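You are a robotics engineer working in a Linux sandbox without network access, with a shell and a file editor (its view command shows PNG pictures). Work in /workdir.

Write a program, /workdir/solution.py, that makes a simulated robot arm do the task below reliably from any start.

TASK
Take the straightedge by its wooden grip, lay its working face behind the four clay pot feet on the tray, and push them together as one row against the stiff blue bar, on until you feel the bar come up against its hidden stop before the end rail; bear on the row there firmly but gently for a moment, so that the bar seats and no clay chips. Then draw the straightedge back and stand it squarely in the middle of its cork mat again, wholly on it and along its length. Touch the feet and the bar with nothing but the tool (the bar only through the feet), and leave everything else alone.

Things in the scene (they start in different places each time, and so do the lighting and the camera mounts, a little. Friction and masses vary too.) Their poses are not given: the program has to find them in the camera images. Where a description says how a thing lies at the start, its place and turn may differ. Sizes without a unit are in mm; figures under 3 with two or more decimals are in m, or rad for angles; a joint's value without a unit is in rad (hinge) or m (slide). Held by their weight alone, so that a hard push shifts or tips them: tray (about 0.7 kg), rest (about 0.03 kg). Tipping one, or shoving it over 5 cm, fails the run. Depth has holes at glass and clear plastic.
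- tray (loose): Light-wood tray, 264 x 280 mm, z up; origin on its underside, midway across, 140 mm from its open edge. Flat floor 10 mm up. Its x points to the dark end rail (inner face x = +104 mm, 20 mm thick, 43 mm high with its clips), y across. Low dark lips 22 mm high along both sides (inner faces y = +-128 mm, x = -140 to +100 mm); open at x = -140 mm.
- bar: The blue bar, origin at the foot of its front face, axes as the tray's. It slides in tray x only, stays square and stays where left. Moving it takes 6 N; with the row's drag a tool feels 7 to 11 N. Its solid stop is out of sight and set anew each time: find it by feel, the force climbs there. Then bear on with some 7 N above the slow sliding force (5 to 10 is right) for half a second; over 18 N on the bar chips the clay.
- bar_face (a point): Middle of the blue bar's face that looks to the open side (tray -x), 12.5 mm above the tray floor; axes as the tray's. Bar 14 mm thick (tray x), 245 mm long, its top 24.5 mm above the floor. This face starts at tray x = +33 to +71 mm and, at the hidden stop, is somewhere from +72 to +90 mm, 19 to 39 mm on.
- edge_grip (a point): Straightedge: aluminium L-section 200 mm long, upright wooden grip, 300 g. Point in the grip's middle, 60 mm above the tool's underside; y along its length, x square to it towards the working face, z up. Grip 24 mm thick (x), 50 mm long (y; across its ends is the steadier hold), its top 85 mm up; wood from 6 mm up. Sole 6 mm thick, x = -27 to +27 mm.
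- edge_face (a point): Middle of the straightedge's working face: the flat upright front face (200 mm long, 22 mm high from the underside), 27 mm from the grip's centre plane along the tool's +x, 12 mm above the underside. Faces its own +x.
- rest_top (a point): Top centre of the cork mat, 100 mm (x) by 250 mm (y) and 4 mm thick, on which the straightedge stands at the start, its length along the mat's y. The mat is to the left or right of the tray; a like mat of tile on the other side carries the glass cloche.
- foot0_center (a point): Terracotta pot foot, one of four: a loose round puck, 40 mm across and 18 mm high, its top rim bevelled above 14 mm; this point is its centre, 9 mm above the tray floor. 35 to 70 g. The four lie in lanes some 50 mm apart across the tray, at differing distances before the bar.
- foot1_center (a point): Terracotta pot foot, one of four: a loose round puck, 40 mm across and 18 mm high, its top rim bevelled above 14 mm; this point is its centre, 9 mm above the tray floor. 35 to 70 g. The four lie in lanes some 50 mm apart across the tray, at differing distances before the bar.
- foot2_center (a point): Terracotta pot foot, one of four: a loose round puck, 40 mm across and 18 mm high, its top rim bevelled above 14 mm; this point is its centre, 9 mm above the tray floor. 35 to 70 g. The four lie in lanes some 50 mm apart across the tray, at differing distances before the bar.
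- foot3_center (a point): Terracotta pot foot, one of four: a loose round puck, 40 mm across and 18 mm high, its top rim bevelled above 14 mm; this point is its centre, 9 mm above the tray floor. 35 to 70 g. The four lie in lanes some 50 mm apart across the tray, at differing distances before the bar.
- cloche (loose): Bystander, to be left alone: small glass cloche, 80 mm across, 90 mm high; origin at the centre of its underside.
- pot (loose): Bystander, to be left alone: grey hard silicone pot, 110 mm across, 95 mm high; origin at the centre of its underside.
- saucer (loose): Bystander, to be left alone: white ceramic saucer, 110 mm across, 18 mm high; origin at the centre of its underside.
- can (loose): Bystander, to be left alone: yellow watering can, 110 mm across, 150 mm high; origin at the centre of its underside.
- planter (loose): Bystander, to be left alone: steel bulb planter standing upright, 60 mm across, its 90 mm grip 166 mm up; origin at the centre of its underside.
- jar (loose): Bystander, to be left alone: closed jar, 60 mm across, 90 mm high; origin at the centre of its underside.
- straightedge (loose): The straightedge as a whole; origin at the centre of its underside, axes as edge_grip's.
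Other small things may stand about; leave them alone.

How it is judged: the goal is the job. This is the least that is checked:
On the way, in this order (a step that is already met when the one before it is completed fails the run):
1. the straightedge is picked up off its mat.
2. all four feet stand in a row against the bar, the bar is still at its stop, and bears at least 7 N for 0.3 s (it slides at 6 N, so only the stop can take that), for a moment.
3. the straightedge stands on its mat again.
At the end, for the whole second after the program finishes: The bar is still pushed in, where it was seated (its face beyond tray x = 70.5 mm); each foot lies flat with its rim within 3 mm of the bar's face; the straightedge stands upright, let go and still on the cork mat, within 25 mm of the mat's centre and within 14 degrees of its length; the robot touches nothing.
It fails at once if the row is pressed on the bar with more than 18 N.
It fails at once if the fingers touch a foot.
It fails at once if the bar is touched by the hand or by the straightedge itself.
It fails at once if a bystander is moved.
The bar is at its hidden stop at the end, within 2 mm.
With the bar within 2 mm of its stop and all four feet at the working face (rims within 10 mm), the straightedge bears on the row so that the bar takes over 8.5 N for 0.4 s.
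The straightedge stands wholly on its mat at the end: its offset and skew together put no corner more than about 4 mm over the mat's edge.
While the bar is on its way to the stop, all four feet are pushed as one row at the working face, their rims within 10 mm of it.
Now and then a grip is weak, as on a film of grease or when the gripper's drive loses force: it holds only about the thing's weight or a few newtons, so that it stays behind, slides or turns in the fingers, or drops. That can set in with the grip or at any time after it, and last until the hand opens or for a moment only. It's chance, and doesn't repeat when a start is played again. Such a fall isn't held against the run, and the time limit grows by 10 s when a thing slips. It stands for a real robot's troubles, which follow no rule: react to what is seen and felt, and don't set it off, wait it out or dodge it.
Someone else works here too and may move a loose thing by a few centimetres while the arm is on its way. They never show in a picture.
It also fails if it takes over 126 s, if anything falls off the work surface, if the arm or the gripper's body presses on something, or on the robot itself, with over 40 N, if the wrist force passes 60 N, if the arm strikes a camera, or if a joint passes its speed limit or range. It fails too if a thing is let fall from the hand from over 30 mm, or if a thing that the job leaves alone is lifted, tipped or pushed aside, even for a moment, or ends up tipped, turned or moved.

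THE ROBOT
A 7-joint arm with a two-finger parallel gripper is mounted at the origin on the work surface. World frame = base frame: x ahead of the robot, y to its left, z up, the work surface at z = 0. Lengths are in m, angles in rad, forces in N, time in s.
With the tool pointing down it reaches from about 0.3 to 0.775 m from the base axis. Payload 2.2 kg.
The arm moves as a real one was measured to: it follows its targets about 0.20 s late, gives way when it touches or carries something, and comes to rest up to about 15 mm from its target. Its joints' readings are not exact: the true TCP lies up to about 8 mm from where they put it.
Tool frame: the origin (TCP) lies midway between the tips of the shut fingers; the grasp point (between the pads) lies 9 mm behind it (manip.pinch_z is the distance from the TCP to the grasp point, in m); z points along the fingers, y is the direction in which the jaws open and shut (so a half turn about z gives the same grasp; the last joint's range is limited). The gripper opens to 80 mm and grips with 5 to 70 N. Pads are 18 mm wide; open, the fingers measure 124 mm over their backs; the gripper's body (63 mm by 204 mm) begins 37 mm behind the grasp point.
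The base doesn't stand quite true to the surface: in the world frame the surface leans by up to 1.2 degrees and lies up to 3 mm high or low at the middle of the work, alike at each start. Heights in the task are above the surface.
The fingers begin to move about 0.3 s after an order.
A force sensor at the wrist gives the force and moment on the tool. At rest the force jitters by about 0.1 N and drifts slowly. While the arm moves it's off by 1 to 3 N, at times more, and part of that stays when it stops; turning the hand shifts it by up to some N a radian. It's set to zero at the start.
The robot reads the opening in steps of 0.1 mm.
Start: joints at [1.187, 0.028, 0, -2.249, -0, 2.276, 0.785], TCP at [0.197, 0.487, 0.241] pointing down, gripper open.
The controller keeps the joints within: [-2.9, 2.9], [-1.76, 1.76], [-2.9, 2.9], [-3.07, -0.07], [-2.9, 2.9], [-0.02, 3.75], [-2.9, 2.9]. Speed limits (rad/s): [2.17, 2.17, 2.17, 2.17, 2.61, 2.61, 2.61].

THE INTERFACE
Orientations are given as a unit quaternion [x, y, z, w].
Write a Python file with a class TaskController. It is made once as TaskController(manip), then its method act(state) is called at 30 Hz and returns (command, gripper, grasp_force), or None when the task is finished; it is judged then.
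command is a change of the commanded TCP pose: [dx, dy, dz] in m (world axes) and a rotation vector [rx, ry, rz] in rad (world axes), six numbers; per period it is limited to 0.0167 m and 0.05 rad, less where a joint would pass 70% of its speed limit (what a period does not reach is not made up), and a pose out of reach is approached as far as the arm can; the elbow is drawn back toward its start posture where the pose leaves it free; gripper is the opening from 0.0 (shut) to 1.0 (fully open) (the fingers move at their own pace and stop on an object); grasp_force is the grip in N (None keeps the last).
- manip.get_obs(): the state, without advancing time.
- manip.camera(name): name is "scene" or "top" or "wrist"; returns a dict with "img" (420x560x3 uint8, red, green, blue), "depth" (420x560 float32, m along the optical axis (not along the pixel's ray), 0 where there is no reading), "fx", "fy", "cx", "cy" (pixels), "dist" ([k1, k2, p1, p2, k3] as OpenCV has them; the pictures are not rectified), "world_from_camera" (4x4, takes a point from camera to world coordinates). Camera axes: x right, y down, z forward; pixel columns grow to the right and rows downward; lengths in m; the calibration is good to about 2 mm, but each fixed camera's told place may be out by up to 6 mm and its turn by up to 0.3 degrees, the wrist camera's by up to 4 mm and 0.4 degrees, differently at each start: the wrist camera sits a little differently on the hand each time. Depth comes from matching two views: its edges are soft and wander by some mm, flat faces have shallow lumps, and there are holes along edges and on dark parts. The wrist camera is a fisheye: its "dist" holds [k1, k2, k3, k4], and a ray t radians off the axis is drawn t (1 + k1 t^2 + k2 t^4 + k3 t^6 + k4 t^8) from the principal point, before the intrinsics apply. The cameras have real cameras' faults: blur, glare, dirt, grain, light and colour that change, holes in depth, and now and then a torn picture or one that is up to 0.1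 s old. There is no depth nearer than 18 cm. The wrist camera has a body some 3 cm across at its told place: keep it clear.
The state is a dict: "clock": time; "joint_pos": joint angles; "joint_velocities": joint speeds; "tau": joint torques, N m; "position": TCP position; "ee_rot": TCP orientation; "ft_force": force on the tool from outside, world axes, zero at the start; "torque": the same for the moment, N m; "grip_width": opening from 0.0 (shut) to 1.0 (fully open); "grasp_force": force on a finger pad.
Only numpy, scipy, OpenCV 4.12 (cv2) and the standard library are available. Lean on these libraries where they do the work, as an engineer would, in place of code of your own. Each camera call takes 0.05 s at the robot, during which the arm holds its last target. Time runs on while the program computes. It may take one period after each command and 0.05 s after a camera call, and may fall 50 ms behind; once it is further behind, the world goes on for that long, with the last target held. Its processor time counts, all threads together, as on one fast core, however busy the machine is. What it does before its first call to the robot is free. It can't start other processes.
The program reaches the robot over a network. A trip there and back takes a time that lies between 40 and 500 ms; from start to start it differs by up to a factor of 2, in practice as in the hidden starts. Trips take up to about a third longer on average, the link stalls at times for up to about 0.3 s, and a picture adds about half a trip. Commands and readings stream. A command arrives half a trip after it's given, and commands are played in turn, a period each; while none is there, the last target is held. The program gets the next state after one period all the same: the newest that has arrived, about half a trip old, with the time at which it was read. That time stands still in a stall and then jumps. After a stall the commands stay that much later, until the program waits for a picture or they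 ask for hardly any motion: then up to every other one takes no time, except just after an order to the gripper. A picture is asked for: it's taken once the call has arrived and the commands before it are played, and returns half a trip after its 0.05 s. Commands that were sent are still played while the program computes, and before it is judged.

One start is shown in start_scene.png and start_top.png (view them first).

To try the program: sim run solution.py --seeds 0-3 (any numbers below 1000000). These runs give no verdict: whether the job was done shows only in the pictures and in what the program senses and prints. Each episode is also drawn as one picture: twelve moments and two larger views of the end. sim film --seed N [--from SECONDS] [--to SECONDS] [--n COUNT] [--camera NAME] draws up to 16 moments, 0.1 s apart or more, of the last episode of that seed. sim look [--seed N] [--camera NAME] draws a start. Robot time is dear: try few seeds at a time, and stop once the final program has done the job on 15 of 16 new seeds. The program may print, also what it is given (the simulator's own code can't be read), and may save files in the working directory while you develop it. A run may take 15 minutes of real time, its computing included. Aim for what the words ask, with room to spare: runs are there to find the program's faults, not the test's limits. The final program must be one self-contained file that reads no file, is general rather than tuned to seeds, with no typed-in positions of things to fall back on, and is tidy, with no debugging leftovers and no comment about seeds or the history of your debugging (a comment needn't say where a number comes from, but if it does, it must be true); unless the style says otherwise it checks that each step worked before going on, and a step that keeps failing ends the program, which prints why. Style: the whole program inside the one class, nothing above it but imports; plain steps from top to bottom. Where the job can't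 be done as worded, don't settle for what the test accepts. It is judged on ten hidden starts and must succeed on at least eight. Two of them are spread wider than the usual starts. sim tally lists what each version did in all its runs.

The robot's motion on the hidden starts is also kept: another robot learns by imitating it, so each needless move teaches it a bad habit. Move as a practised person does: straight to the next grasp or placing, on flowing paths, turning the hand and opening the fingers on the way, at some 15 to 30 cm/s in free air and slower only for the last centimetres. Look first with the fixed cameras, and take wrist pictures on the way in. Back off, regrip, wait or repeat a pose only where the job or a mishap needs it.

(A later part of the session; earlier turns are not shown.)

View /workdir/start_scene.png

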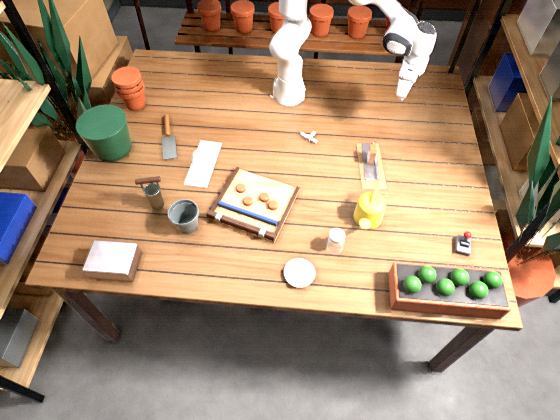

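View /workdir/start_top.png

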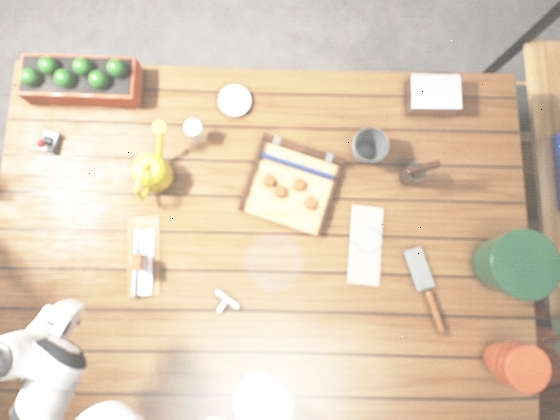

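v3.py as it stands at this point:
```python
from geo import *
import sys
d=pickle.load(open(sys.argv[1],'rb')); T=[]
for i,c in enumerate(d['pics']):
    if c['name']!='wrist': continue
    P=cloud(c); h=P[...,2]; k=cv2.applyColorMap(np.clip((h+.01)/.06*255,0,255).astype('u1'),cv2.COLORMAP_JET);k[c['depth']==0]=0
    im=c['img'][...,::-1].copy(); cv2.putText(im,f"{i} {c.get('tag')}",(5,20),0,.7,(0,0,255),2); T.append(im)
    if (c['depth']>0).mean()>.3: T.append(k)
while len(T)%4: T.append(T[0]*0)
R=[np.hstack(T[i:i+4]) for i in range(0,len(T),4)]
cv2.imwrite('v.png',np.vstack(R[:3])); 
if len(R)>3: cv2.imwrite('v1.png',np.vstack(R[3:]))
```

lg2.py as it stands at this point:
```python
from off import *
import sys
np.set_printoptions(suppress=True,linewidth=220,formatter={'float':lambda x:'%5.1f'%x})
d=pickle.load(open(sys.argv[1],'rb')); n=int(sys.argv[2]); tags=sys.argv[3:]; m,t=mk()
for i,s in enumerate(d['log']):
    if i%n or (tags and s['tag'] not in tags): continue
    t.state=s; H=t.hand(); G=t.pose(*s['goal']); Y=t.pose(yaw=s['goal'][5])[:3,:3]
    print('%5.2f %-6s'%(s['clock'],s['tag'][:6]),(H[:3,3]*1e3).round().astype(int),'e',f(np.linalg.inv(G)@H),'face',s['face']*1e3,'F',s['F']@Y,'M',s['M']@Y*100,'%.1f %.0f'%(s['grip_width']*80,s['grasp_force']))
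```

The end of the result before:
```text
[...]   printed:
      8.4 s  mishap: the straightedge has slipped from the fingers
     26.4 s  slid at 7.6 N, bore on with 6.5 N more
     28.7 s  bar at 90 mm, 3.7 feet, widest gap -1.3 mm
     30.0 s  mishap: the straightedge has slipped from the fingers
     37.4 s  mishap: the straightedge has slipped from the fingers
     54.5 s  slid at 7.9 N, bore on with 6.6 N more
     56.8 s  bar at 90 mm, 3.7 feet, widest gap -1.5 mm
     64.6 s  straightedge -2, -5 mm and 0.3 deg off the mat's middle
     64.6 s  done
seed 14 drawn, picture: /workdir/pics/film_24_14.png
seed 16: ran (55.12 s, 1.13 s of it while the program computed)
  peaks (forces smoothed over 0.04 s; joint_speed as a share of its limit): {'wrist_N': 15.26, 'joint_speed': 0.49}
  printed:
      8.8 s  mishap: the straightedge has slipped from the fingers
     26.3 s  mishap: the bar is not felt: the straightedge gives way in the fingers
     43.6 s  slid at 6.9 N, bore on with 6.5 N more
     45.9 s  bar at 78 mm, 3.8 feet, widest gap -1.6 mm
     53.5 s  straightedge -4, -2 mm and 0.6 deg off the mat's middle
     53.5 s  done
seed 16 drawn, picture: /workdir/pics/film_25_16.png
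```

```bash
cd /workdir; python3 v3.py data/r14.pkl; python3 marg.py 14 16;  python3 lg2.py data/r14.pkl 6 | awk '$1>34 && $1<41';  python3 lg2.py data/r16.pkl 5 | awk '$1>23 && $1<28.5'; python3 lg2.py data/r14.pkl 5 | awk '$1>51 && $1<55.5'
```

View /workdir/v.png

```text
run 14
   look_at_tool sc0.91 share 0.95 moved [-11.2 -13.5  17.4  -1.1  -0.2   3. ] lean [0.3 0.8]
   look_at_tool sc0.75 share 0.96 moved [ 34.6  60.4 -84.6  -9.    1.1   4.2] lean [0.4 0.4]
   lay_behind_feet sc0.93 moved [ 2.  -7.4 14.4 -0.4 -1.   1.1] x (-8, 8) y (-17, 30) z (-26, 27) p (-10, 10) 
   draw_back x (-7, 10) y (-13, 30) z (-30, 21) p (-12, 8) 
   look_at_tool sc0.83 share 0.96 moved [ -43.8  -58.8 -108.1   -1.     0.1   -4.4] lean [0.5 0.3]
   look_at_tool sc0.86 share 0.96 moved [ -9.9  -4.6 -28.1  -0.6   1.6   0.1] lean [0.4 0.1]
   lay_behind_feet sc0.94 moved [ 0.  -0.2 -0.2 -0.  -0.   0.3] x (-3, 14) y (-15, 30) z (-30, 10) p (-19, 4) 
   draw_back x (-10, 7) y (-14, 30) z (-22, 23) p (-8, 11) 
   stand_on_mat sc0.98 moved [ 0.4 -0.2  0.1 -0.  -0.1 -0.1] x (-10, 7) y (-10, 30) z (-21, 17) p (-9, 11) 
   look_at_tool sc0.92 share 0.96 moved [-1.6 -5.4 -0.6 -0.2 -0.3  0.2] lean [0.3 0.7]
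run 16
   look_at_tool sc0.90 share 0.96 moved [-1.3 -7.7 10.1 -0.4  1.1  1.1] lean [-0.1 -0.7]
   look_at_tool sc0.91 share 0.96 moved [-12.3   1.3 -74.1   0.8  -1.2   2. ] lean [ 0.1 -0.6]
   lay_behind_feet sc0.92 moved [ 7.1  7.3  9.2 -0.3 -1.   1.7] x (-7, 10) y (-12, 30) z (-30, 20) p (-11, 8) 
   look_at_tool sc0.85 share 0.96 moved [-20.7  -0.7  -6.6   0.4   0.3  -0.1] lean [ 0.3 -0.2]
   lay_behind_feet sc0.93 moved [ 0.7  0.1  0.   0.  -0.  -0.1] x (-8, 8) y (-10, 30) z (-26, 17) p (-11, 10) 
   draw_back x (-11, 6) y (-10, 30) z (-19, 16) p (-7, 13) 
   stand_on_mat sc0.97 moved [ 0.6 -0.4 -0.4 -0.1 -0.   0. ] x (-12, 5) y (-30, 30) z (-16, 18) p (-6, 14) 
   look_at_tool sc0.92 share 0.96 moved [-6.2 -1.3 -1.1 -0.3  0.2  0.6] lean [ 0.1 -0.6]
34.19 pick_u [644  43 196] e [ 30.5  38.5  19.2  -0.3   0.4   4.5] face [  0.0   0.0   0.0] F [  0.1  -0.2   0.1] M [ -0.9  -0.1   0.1] 80.0 0
34.33 pick_u [644  43 196] e [ 41.7  56.9  45.2  -0.3   0.5   5.1] face [  0.0   0.0   0.0] F [  0.2   0.3  -0.1] M [  1.1  -0.6   0.2] 80.0 0
34.61 pick_u [640  26 190] e [ 30.8  43.1  74.7   0.1   1.2   3.1] face [  0.0   0.0   0.0] F [  0.2  -0.1   1.5] M [  4.5  -4.9  -0.4] 80.0 0
34.81 pick_u [634   1 181] e [ 16.5  22.5  98.4   0.2   1.4   0.8] face [  0.0   0.0   0.0] F [  0.2  -0.6   0.9] M [ -2.1  -2.8  -1.0] 80.0 0
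35.00 pick_u [626 -20 165] e [  1.4   6.0  97.5   0.3   1.2  -0.8] face [  0.0   0.0   0.0] F [ -0.6  -0.1   0.8] M [ -6.2   0.2  -0.8] 80.0 0
35.15 pick_u [622 -26 144] e [ -5.3   1.8  76.8   0.3   1.1  -1.2] face [  0.0   0.0   0.0] F [ -0.8   0.2   1.0] M [ -7.6   2.7  -0.4] 80.0 0
35.41 pick_u [620 -22  98] e [ -6.3   5.9  30.9   0.2   1.0  -1.0] face [  0.0   0.0   0.0] F [  0.6   0.8  -0.7] M [ -0.2  -1.8  -0.4] 80.0 0
35.60 pick_u [619 -22  75] e [ -7.3   6.8   8.1   0.2   1.0  -0.9] face [  0.0   0.0   0.0] F [  0.6   0.4   0.1] M [ -0.8  -1.3  -0.5] 80.0 0
35.77 pick_u [619 -22  71] e [ -7.3   6.3   4.0   0.2   0.8  -0.9] face [  0.0   0.0   0.0] F [  0.6  -0.0   0.5] M [ -1.0   0.2  -0.9] 80.0 0
36.01 pick_u [620 -22  71] e [ -6.8   6.2   4.2   0.4   0.6  -0.9] face [  0.0   0.0   0.0] F [  0.0   0.0   0.4] M [ -2.1  -0.5  -0.1] 70.1 0
36.12 pick_u [620 -22  71] e [ -6.6   6.4   4.2   0.4   0.6  -0.9] face [  0.0   0.0   0.0] F [  0.3   0.1   0.5] M [ -2.8  -0.3   0.1] 59.4 0
36.38 lay_be [620 -22  71] e [ -6.6   6.3   3.0   0.5   0.5  -1.0] face [-12.5   9.8   8.5] F [  0.0   0.3   0.7] M [-19.3  10.3  -3.1] 49.3 70
36.58 lay_be [620 -22  71] e [ -5.7   6.2 -20.3   0.6   0.4  -0.9] face [-12.1  10.0   8.6] F [  0.2   0.1   0.4] M [-21.2   2.7   1.7] 49.7 10
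36.79 lay_be [620 -21  71] e [  4.7   4.7 -70.4   0.7   0.2   0.6] face [-12.0  10.1   8.6] F [  0.3  -0.1   0.3] M [-22.4   2.7   1.4] 49.7 10
37.01 lay_be [621 -21  71] e [ 55.9   1.0 -89.3   0.8  -0.1   3.3] face [-11.6  10.2   8.9] F [ -0.0   0.3  -0.4] M [-16.6   5.1   0.1] 49.7 10
37.14 lay_be [624 -21  74] e [112.3   1.4 -90.3   0.7  -0.8   6.1] face [ -8.3   9.6  12.1] F [  0.2   0.2  -1.5] M [ -8.1   9.4  -1.4] 49.7 10
37.40 let_go [629 -23 116] e [140.8   0.8 -48.9   0.6  -1.8   7.1] face [  0.0   0.0   0.0] F [  1.1  -0.0  -1.1] M [  1.9  -1.6  -0.2] 38.0 0
37.58 let_go [609 -33 154] e [118.5  -4.0 -10.6   0.6  -2.1   5.7] face [  0.0   0.0   0.0] F [  1.6   0.2   2.9] M [ -3.9 -13.6   0.2] 4.1 0
37.71 let_go [577 -43 163] e [ 85.0  -6.3  -1.7   0.8  -1.2   4.2] face [  0.0   0.0   0.0] F [  1.6   1.3   2.0] M [ -5.3  -2.9  -1.0] 0.4 0
37.99 let_go [511 -58 165] e [ 17.5  -5.2  -0.2   1.1   0.3   1.6] face [  0.0   0.0   0.0] F [  0.4  -1.4   0.9] M [ -6.4  15.2  -0.7] 0.4 0
38.21 let_go [499 -58 167] e [  6.5  -1.9   0.0   1.1   0.1   1.3] face [  0.0   0.0   0.0] F [  0.3   0.1   0.7] M [ -2.7   3.5  -0.7] 7.3 0
38.38 let_go [499 -57 167] e [  5.9  -1.7  -0.2   1.1   0.0   1.2] face [  0.0   0.0   0.0] F [  0.3   0.1   0.4] M [ -3.6  -0.2  -0.8] 23.5 0
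38.61 let_go [499 -57 167] e [  6.0  -1.5  -0.3   1.0   0.0   1.2] face [  0.0   0.0   0.0] F [  0.6   0.1   0.4] M [ -4.2  -0.4  -0.9] 46.7 0
38.81 look_a [499 -57 167] e [  5.9  -1.0  -0.2   1.0   0.0   1.2] face [  0.0   0.0   0.0] F [  0.7  -0.1   0.3] M [ -3.7  -0.8  -0.5] 66.6 0
38.92 look_a [499 -57 167] e [-11.5  -1.1  -3.2   1.1   0.0  -0.2] face [  0.0   0.0   0.0] F [  0.5   0.0   0.3] M [ -3.8  -1.1  -0.6] 76.9 0
39.19 look_a [499 -57 167] e [-59.2   1.2 -12.1   1.1   0.0  -2.5] face [  0.0   0.0   0.0] F [  0.3  -0.3   0.1] M [ -4.1  -0.8  -0.2] 80.0 0
39.40 look_a [499 -57 167] e [-111.3   7.6 -21.9   1.0   0.1  -4.7] face [  0.0   0.0   0.0] F [  0.3  -0.4   0.2] M [ -3.6  -0.3  -0.3] 80.0 0
39.58 look_a [501 -55 169] e [-136.6  14.0 -25.6   0.8  -0.1  -5.4] face [  0.0   0.0   0.0] F [ -0.1  -0.3  -0.0] M [ -3.5   6.9  -0.8] 80.0 0
39.81 look_a [535 -43 186] e [-104.0  12.8  -9.1  -0.2  -1.7  -3.4] face [  0.0   0.0   0.0] F [  0.1   0.0   1.0] M [  0.2  13.0  -0.4] 80.0 0
40.67 pick_u [634 -18 197] e [ -0.9   1.4   3.5  -0.3  -1.3   0.3] face [  0.0   0.0   0.0] F [ -0.5  -0.0   0.3] M [ -0.0   1.2  -0.0] 80.0 0
40.90 pick_u [635 -18 198] e [  5.5   4.0  20.9  -0.3  -1.2   0.3] face [  0.0   0.0   0.0] F [ -0.6  -0.1   0.3] M [ -0.1   2.0   0.0] 80.0 0
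23.06 push_r [608 -48  73] e [-26.2  -0.2   5.9  -0.1   0.4   0.1] face [  8.3  -0.2   9.7] F [ -7.7   0.5   5.5] M [ 41.0 195.7 -17.3] 49.3 70
23.22 push_r [610 -48  74] e [-28.2  -0.4   5.0  -0.1   0.6   0.1] face [  9.5  -0.5   9.7] F [ -8.3   0.4   5.7] M [ 41.3 210.9 -16.9] 49.3 70
23.38 push_r [612 -49  74] e [-28.4  -0.7   4.0  -0.2   0.7   0.1] face [ 11.8  -0.8   9.7] F [ -8.0  -0.2   5.5] M [ 41.9 212.4 -16.2] 49.3 70
23.56 push_r [615 -49  74] e [-27.0  -0.9   3.2  -0.2   0.8   0.1] face [ 14.8  -1.0   9.7] F [ -7.8  -0.4   4.9] M [ 39.9 212.1 -15.3] 49.3 70
23.73 push_r [618 -50  74] e [-25.5  -1.1   2.5  -0.2   0.9   0.2] face [ 17.9  -1.2   9.8] F [ -7.7  -0.3   4.4] M [ 36.6 210.0 -15.6] 49.3 70
23.89 push_r [621 -50  74] e [-24.3  -1.2   2.0  -0.2   0.9   0.2] face [ 20.6  -1.3   9.8] F [ -7.7   0.2   3.8] M [ 34.0 204.7 -15.9] 49.3 70
24.01 push_r [623 -50  74] e [-24.5  -1.2   1.6  -0.2   0.9   0.2] face [ 22.2  -1.4   9.8] F [ -7.4   0.2   3.5] M [ 32.6 200.4 -15.8] 49.3 70
24.23 push_r [625 -50  74] e [-23.8  -1.3   1.4  -0.3   0.9   0.2] face [ 24.6  -1.4   9.8] F [ -7.6  -0.0   3.0] M [ 28.2 197.1 -15.3] 49.3 70
24.35 push_r [626 -51  74] e [-24.3  -1.3   1.3  -0.3   0.9   0.2] face [ 25.8  -1.5   9.8] F [ -7.2   0.1   3.2] M [ 26.7 196.2 -15.0] 49.3 70
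24.52 push_r [628 -51  74] e [-24.3  -1.4   1.1  -0.3   0.9   0.2] face [ 27.5  -1.5   9.9] F [ -7.6   0.3   2.4] M [ 27.2 196.2 -14.9] 49.3 70
24.72 push_r [630 -51  74] e [-23.9  -1.5   1.2  -0.3   0.9   0.3] face [ 29.5  -1.6   9.9] F [ -7.5   0.3   2.4] M [ 26.1 195.8 -14.5] 49.3 70
24.86 push_r [631 -51  74] e [-24.1  -1.5   1.3  -0.3   1.0   0.3] face [ 30.9  -1.7   9.9] F [ -7.5   0.1   2.3] M [ 26.1 194.9 -14.1] 49.3 70
25.04 push_r [633 -51  74] e [-23.8  -1.6   1.3  -0.3   1.0   0.3] face [ 32.7  -1.7   9.9] F [ -7.5   0.0   2.1] M [ 25.6 195.8 -13.3] 49.3 70
25.21 push_r [635 -51  74] e [-23.8  -1.6   1.4  -0.3   1.0   0.3] face [ 34.4  -1.8   9.9] F [ -7.5   0.2   2.3] M [ 25.1 195.3 -12.7] 49.3 70
25.38 push_r [637 -52  74] e [-23.7  -1.6   1.5  -0.3   1.0   0.3] face [ 36.0  -1.8   9.9] F [ -7.9  -0.1   2.4] M [ 25.2 196.2 -12.1] 49.3 70
25.53 push_r [637 -52  74] e [-24.5  -1.7   1.4  -0.3   1.1   0.3] face [ 36.4  -1.9   9.9] F [ -8.8  -0.1   3.0] M [ 29.5 224.3 -12.7] 49.3 70
25.72 push_r [637 -52  74] e [-25.5  -1.7   1.3  -0.3   1.4   0.3] face [ 36.5  -1.9   9.9] F [ -9.4  -0.1   3.4] M [ 29.2 240.8 -12.7] 49.3 70
25.88 push_r [638 -52  74] e [-26.4  -1.7   1.4  -0.3   1.5   0.3] face [ 36.5  -1.9   9.9] F [-10.2   0.0   3.6] M [ 30.0 258.8 -13.0] 49.3 70
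26.02 push_r [638 -52  74] e [-27.2  -1.8   1.5  -0.4   1.7   0.3] face [ 36.6  -1.9  10.0] F [-10.6  -0.0   3.7] M [ 30.7 271.1 -12.7] 49.3 70
26.22 push_r [643 -52  76] e [-23.4  -1.8   3.1  -0.4   1.2   0.3] face [ 42.2  -2.0  11.6] F [ -4.0  -0.2   1.1] M [  7.0  96.1   2.9] 49.7 5
26.36 let_go [651 -53  78] e [-15.0  -1.6   5.3  -0.4   0.5   0.3] face [ 51.4  -1.9  14.0] F [ -0.9  -0.9   1.4] M [  1.5  39.9  11.1] 49.7 5
26.52 let_go [655 -53  78] e [ -2.5  -1.2   4.8  -0.4   0.2   0.4] face [ 55.6  -1.9  14.6] F [ -2.0   0.1   2.0] M [  2.2  51.3  10.0] 49.7 5
26.72 let_go [656 -53  78] e [ 17.2  -0.3   2.8  -0.4   0.1   0.4] face [ 56.3  -1.9  14.7] F [ -4.7  -0.0   3.6] M [  4.5 118.5  13.8] 49.3 70
26.87 let_go [656 -53  78] e [ 30.7   0.3   1.4  -0.4   0.1   0.4] face [ 56.3  -1.9  14.7] F [ -4.7  -0.0   3.6] M [  4.3 118.8  14.1] 49.3 70
27.02 let_go [656 -53  78] e [ 33.1   0.4   0.9  -0.4   0.1   0.4] face [ 56.0  -1.9  14.5] F [ -4.2   0.0   4.9] M [  8.1 106.0  13.7] 49.3 70
27.22 let_go [652 -53  78] e [ 28.8   0.2   0.9  -0.4  -0.5   0.4] face [ 52.3  -2.1  14.7] F [  1.2   0.2   4.3] M [ 13.2 -27.7   0.2] 49.3 70
27.38 let_go [641 -52  78] e [ 18.0  -0.4   1.1  -0.5  -0.5   0.3] face [ 41.5  -2.5  14.9] F [ -0.3   0.2   3.2] M [ 16.6 -16.1  -1.0] 49.3 70
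27.53 let_go [632 -52  78] e [  9.7  -0.6   1.3  -0.5  -0.3   0.3] face [ 33.0  -2.7  14.9] F [  0.4   0.5   2.4] M [ 18.7  -6.5  -1.3] 49.3 70
27.72 let_go [629 -52  78] e [  6.8  -0.7   5.4  -0.5  -0.2   0.3] face [ 30.0  -2.8  14.9] F [  0.5   0.3   2.5] M [ 19.8  -9.2  -2.0] 49.3 70
27.89 let_go [629 -52  78] e [  6.5  -0.7   9.4  -0.5  -0.2   0.3] face [ 29.7  -2.8  14.9] F [  0.7   0.1   2.5] M [ 20.3 -11.4  -1.9] 49.3 70
28.04 let_go [629 -52  78] e [  6.5  -0.7  13.3  -0.5  -0.2   0.3] face [ 29.7  -2.8  14.9] F [  0.4   0.1   4.0] M [ 21.4  -3.3  -0.3] 49.3 70
28.23 let_go [629 -52  78] e [  6.5  -0.7   8.8  -0.5  -0.3   0.3] face [  0.0   0.0   0.0] F [ -0.3  -0.2   6.6] M [ 22.0  17.1   0.6] 49.3 70
28.38 let_go [629 -52  78] e [  6.4  -0.7  -0.1  -0.5  -0.3   0.3] face [  0.0   0.0   0.0] F [ -1.0  -0.1   9.3] M [ 21.8  33.5   0.9] 49.3 70
51.08 push_r [682 -14  69] e [-10.6  -2.1   6.6  -0.3  -0.9   0.2] face [ 44.8  -2.2   9.6] F [ -0.8  -0.2   2.4] M [ 29.3  32.4   7.2] 49.3 70
51.26 push_r [684 -14  69] e [-10.4  -2.1   6.5  -0.3  -0.9   0.2] face [ 47.0  -2.2   9.6] F [ -0.7  -0.3   2.7] M [ 28.6  32.4   6.6] 49.3 70
51.40 push_r [686 -13  69] e [-10.7  -2.1   6.5  -0.3  -0.9   0.2] face [ 48.7  -2.2   9.6] F [ -0.5  -0.4   2.5] M [ 28.2  31.9   6.4] 49.3 70
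51.54 push_r [687 -13  69] e [-11.5  -2.1   6.3  -0.2  -0.8   0.1] face [ 49.9  -2.2   9.4] F [ -1.5  -0.6   2.6] M [ 26.4  57.1  -0.1] 49.3 70
51.75 push_r [688 -13  69] e [-12.9  -2.2   6.0  -0.1  -0.6  -0.0] face [ 50.2  -2.3   9.0] F [ -2.1  -0.5   2.8] M [ 27.0  67.9  -2.9] 49.3 70
51.92 push_r [688 -13  69] e [-14.4  -2.2   5.6  -0.1  -0.3  -0.2] face [ 50.5  -2.4   8.8] F [ -3.2  -0.2   3.2] M [ 27.1  96.1 -11.5] 49.3 70
52.08 push_r [688 -13  69] e [-16.0  -2.3   5.3  -0.0  -0.1  -0.3] face [ 50.7  -2.5   8.6] F [ -4.3  -0.3   3.3] M [ 27.2 113.0 -16.9] 49.3 70
52.26 push_r [689 -13  69] e [-17.6  -2.3   4.9   0.0   0.1  -0.4] face [ 50.9  -2.5   8.5] F [ -5.3  -0.1   3.9] M [ 25.8 137.6 -16.4] 49.3 70
52.42 push_r [689 -13  69] e [-19.3  -2.4   4.3   0.1   0.4  -0.4] face [ 51.0  -2.5   8.5] F [ -6.4  -0.1   4.5] M [ 23.5 161.7 -15.7] 49.3 70
52.60 push_r [689 -13  69] e [-20.7  -2.5   3.6   0.2   0.6  -0.4] face [ 51.1  -2.5   8.4] F [ -7.5  -0.3   4.6] M [ 20.1 185.3 -14.7] 49.3 70
52.74 push_r [690 -13  69] e [-22.0  -2.5   3.0   0.2   0.8  -0.4] face [ 51.2  -2.5   8.4] F [ -8.5  -0.0   4.8] M [  7.2 209.5 -12.5] 49.3 70
52.88 push_r [690 -12  69] e [-23.1  -2.5   2.3   0.3   1.1  -0.4] face [ 51.2  -2.5   8.4] F [ -9.5  -0.2   4.9] M [-11.1 232.3 -10.1] 49.3 70
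53.10 push_r [690 -12  69] e [-23.9  -2.6   2.4   0.3   1.4  -0.4] face [ 51.3  -2.5   8.5] F [-10.5  -0.1   4.9] M [-16.5 257.0  -9.0] 49.3 70
53.25 push_r [691 -12  69] e [-24.7  -2.6   2.5   0.3   1.6  -0.4] face [ 51.4  -2.5   8.6] F [-11.0   0.0   4.7] M [-17.1 275.9  -8.1] 49.3 70
53.43 push_r [691 -12  70] e [-25.2  -2.7   2.7   0.4   1.9  -0.4] face [ 51.4  -2.5   8.6] F [-12.0   0.0   4.6] M [-16.8 291.9  -6.6] 49.3 70
53.58 push_r [691 -12  70] e [-25.8  -2.7   2.8   0.4   2.0  -0.4] face [ 51.5  -2.6   8.7] F [-12.6   0.0   4.6] M [-15.7 304.7  -5.3] 49.3 70
53.73 push_r [691 -12  70] e [-26.2  -2.7   2.9   0.4   2.2  -0.4] face [ 51.5  -2.6   8.7] F [-13.2   0.1   4.8] M [-16.7 318.6  -5.1] 49.3 70
53.91 push_r [691 -12  70] e [-26.5  -2.7   3.0   0.4   2.3  -0.4] face [ 51.5  -2.6   8.7] F [-13.4   0.2   4.8] M [-16.5 329.3  -4.8] 49.3 70
54.09 push_r [691 -12  70] e [-26.8  -2.7   3.1   0.5   2.5  -0.4] face [ 51.6  -2.6   8.8] F [-13.9   0.2   5.1] M [-16.4 341.7  -4.7] 49.3 70
54.25 push_r [692 -12  70] e [-27.1  -2.8   3.1   0.5   2.6  -0.4] face [ 51.6  -2.6   8.8] F [-14.2   0.3   5.3] M [-16.6 350.8  -4.6] 49.3 70
54.42 push_r [692 -12  70] e [-27.3  -2.8   3.2   0.5   2.6  -0.4] face [ 51.6  -2.6   8.8] F [-14.4   0.3   5.4] M [-16.4 357.7  -4.2] 49.3 70
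54.58 draw_b [692 -12  70] e [-24.4  -2.8   3.3   0.5   2.7  -0.4] face [ 51.6  -2.6   8.8] F [-14.7   0.3   5.4] M [-16.6 363.5  -4.5] 49.3 70
54.73 draw_b [692 -12  70] e [ -9.2  -2.8   3.5   0.5   2.8  -0.4] face [ 51.6  -2.6   8.8] F [-14.9   0.4   5.4] M [-16.5 369.0  -4.3] 49.3 70
54.91 draw_b [692 -12  70] e [ 15.9  -2.7   3.9   0.5   2.8  -0.4] face [ 51.6  -2.6   8.8] F [-15.1   0.3   5.6] M [-16.4 373.8  -3.9] 49.3 70
54.98 draw_b [692 -12  70] e [ 40.7  -2.8  -0.4   0.5   2.9  -0.4] face [ 51.6  -2.6   8.8] F [-15.1   0.4   5.6] M [-16.6 376.2  -4.3] 49.3 70
55.23 draw_b [692 -12  70] e [ 47.1  -2.9 -25.3   0.5   2.9  -0.5] face [ 51.3  -2.6   8.5] F [-14.6   1.0   6.7] M [-10.4 358.7  -4.6] 49.3 70
55.43 draw_b [690 -12  69] e [ 46.2  -2.8 -52.0   0.3   2.3  -0.5] face [ 50.7  -2.6   8.1] F [ -9.0   0.8   6.3] M [-17.4 213.1  -5.2] 49.3 70
```

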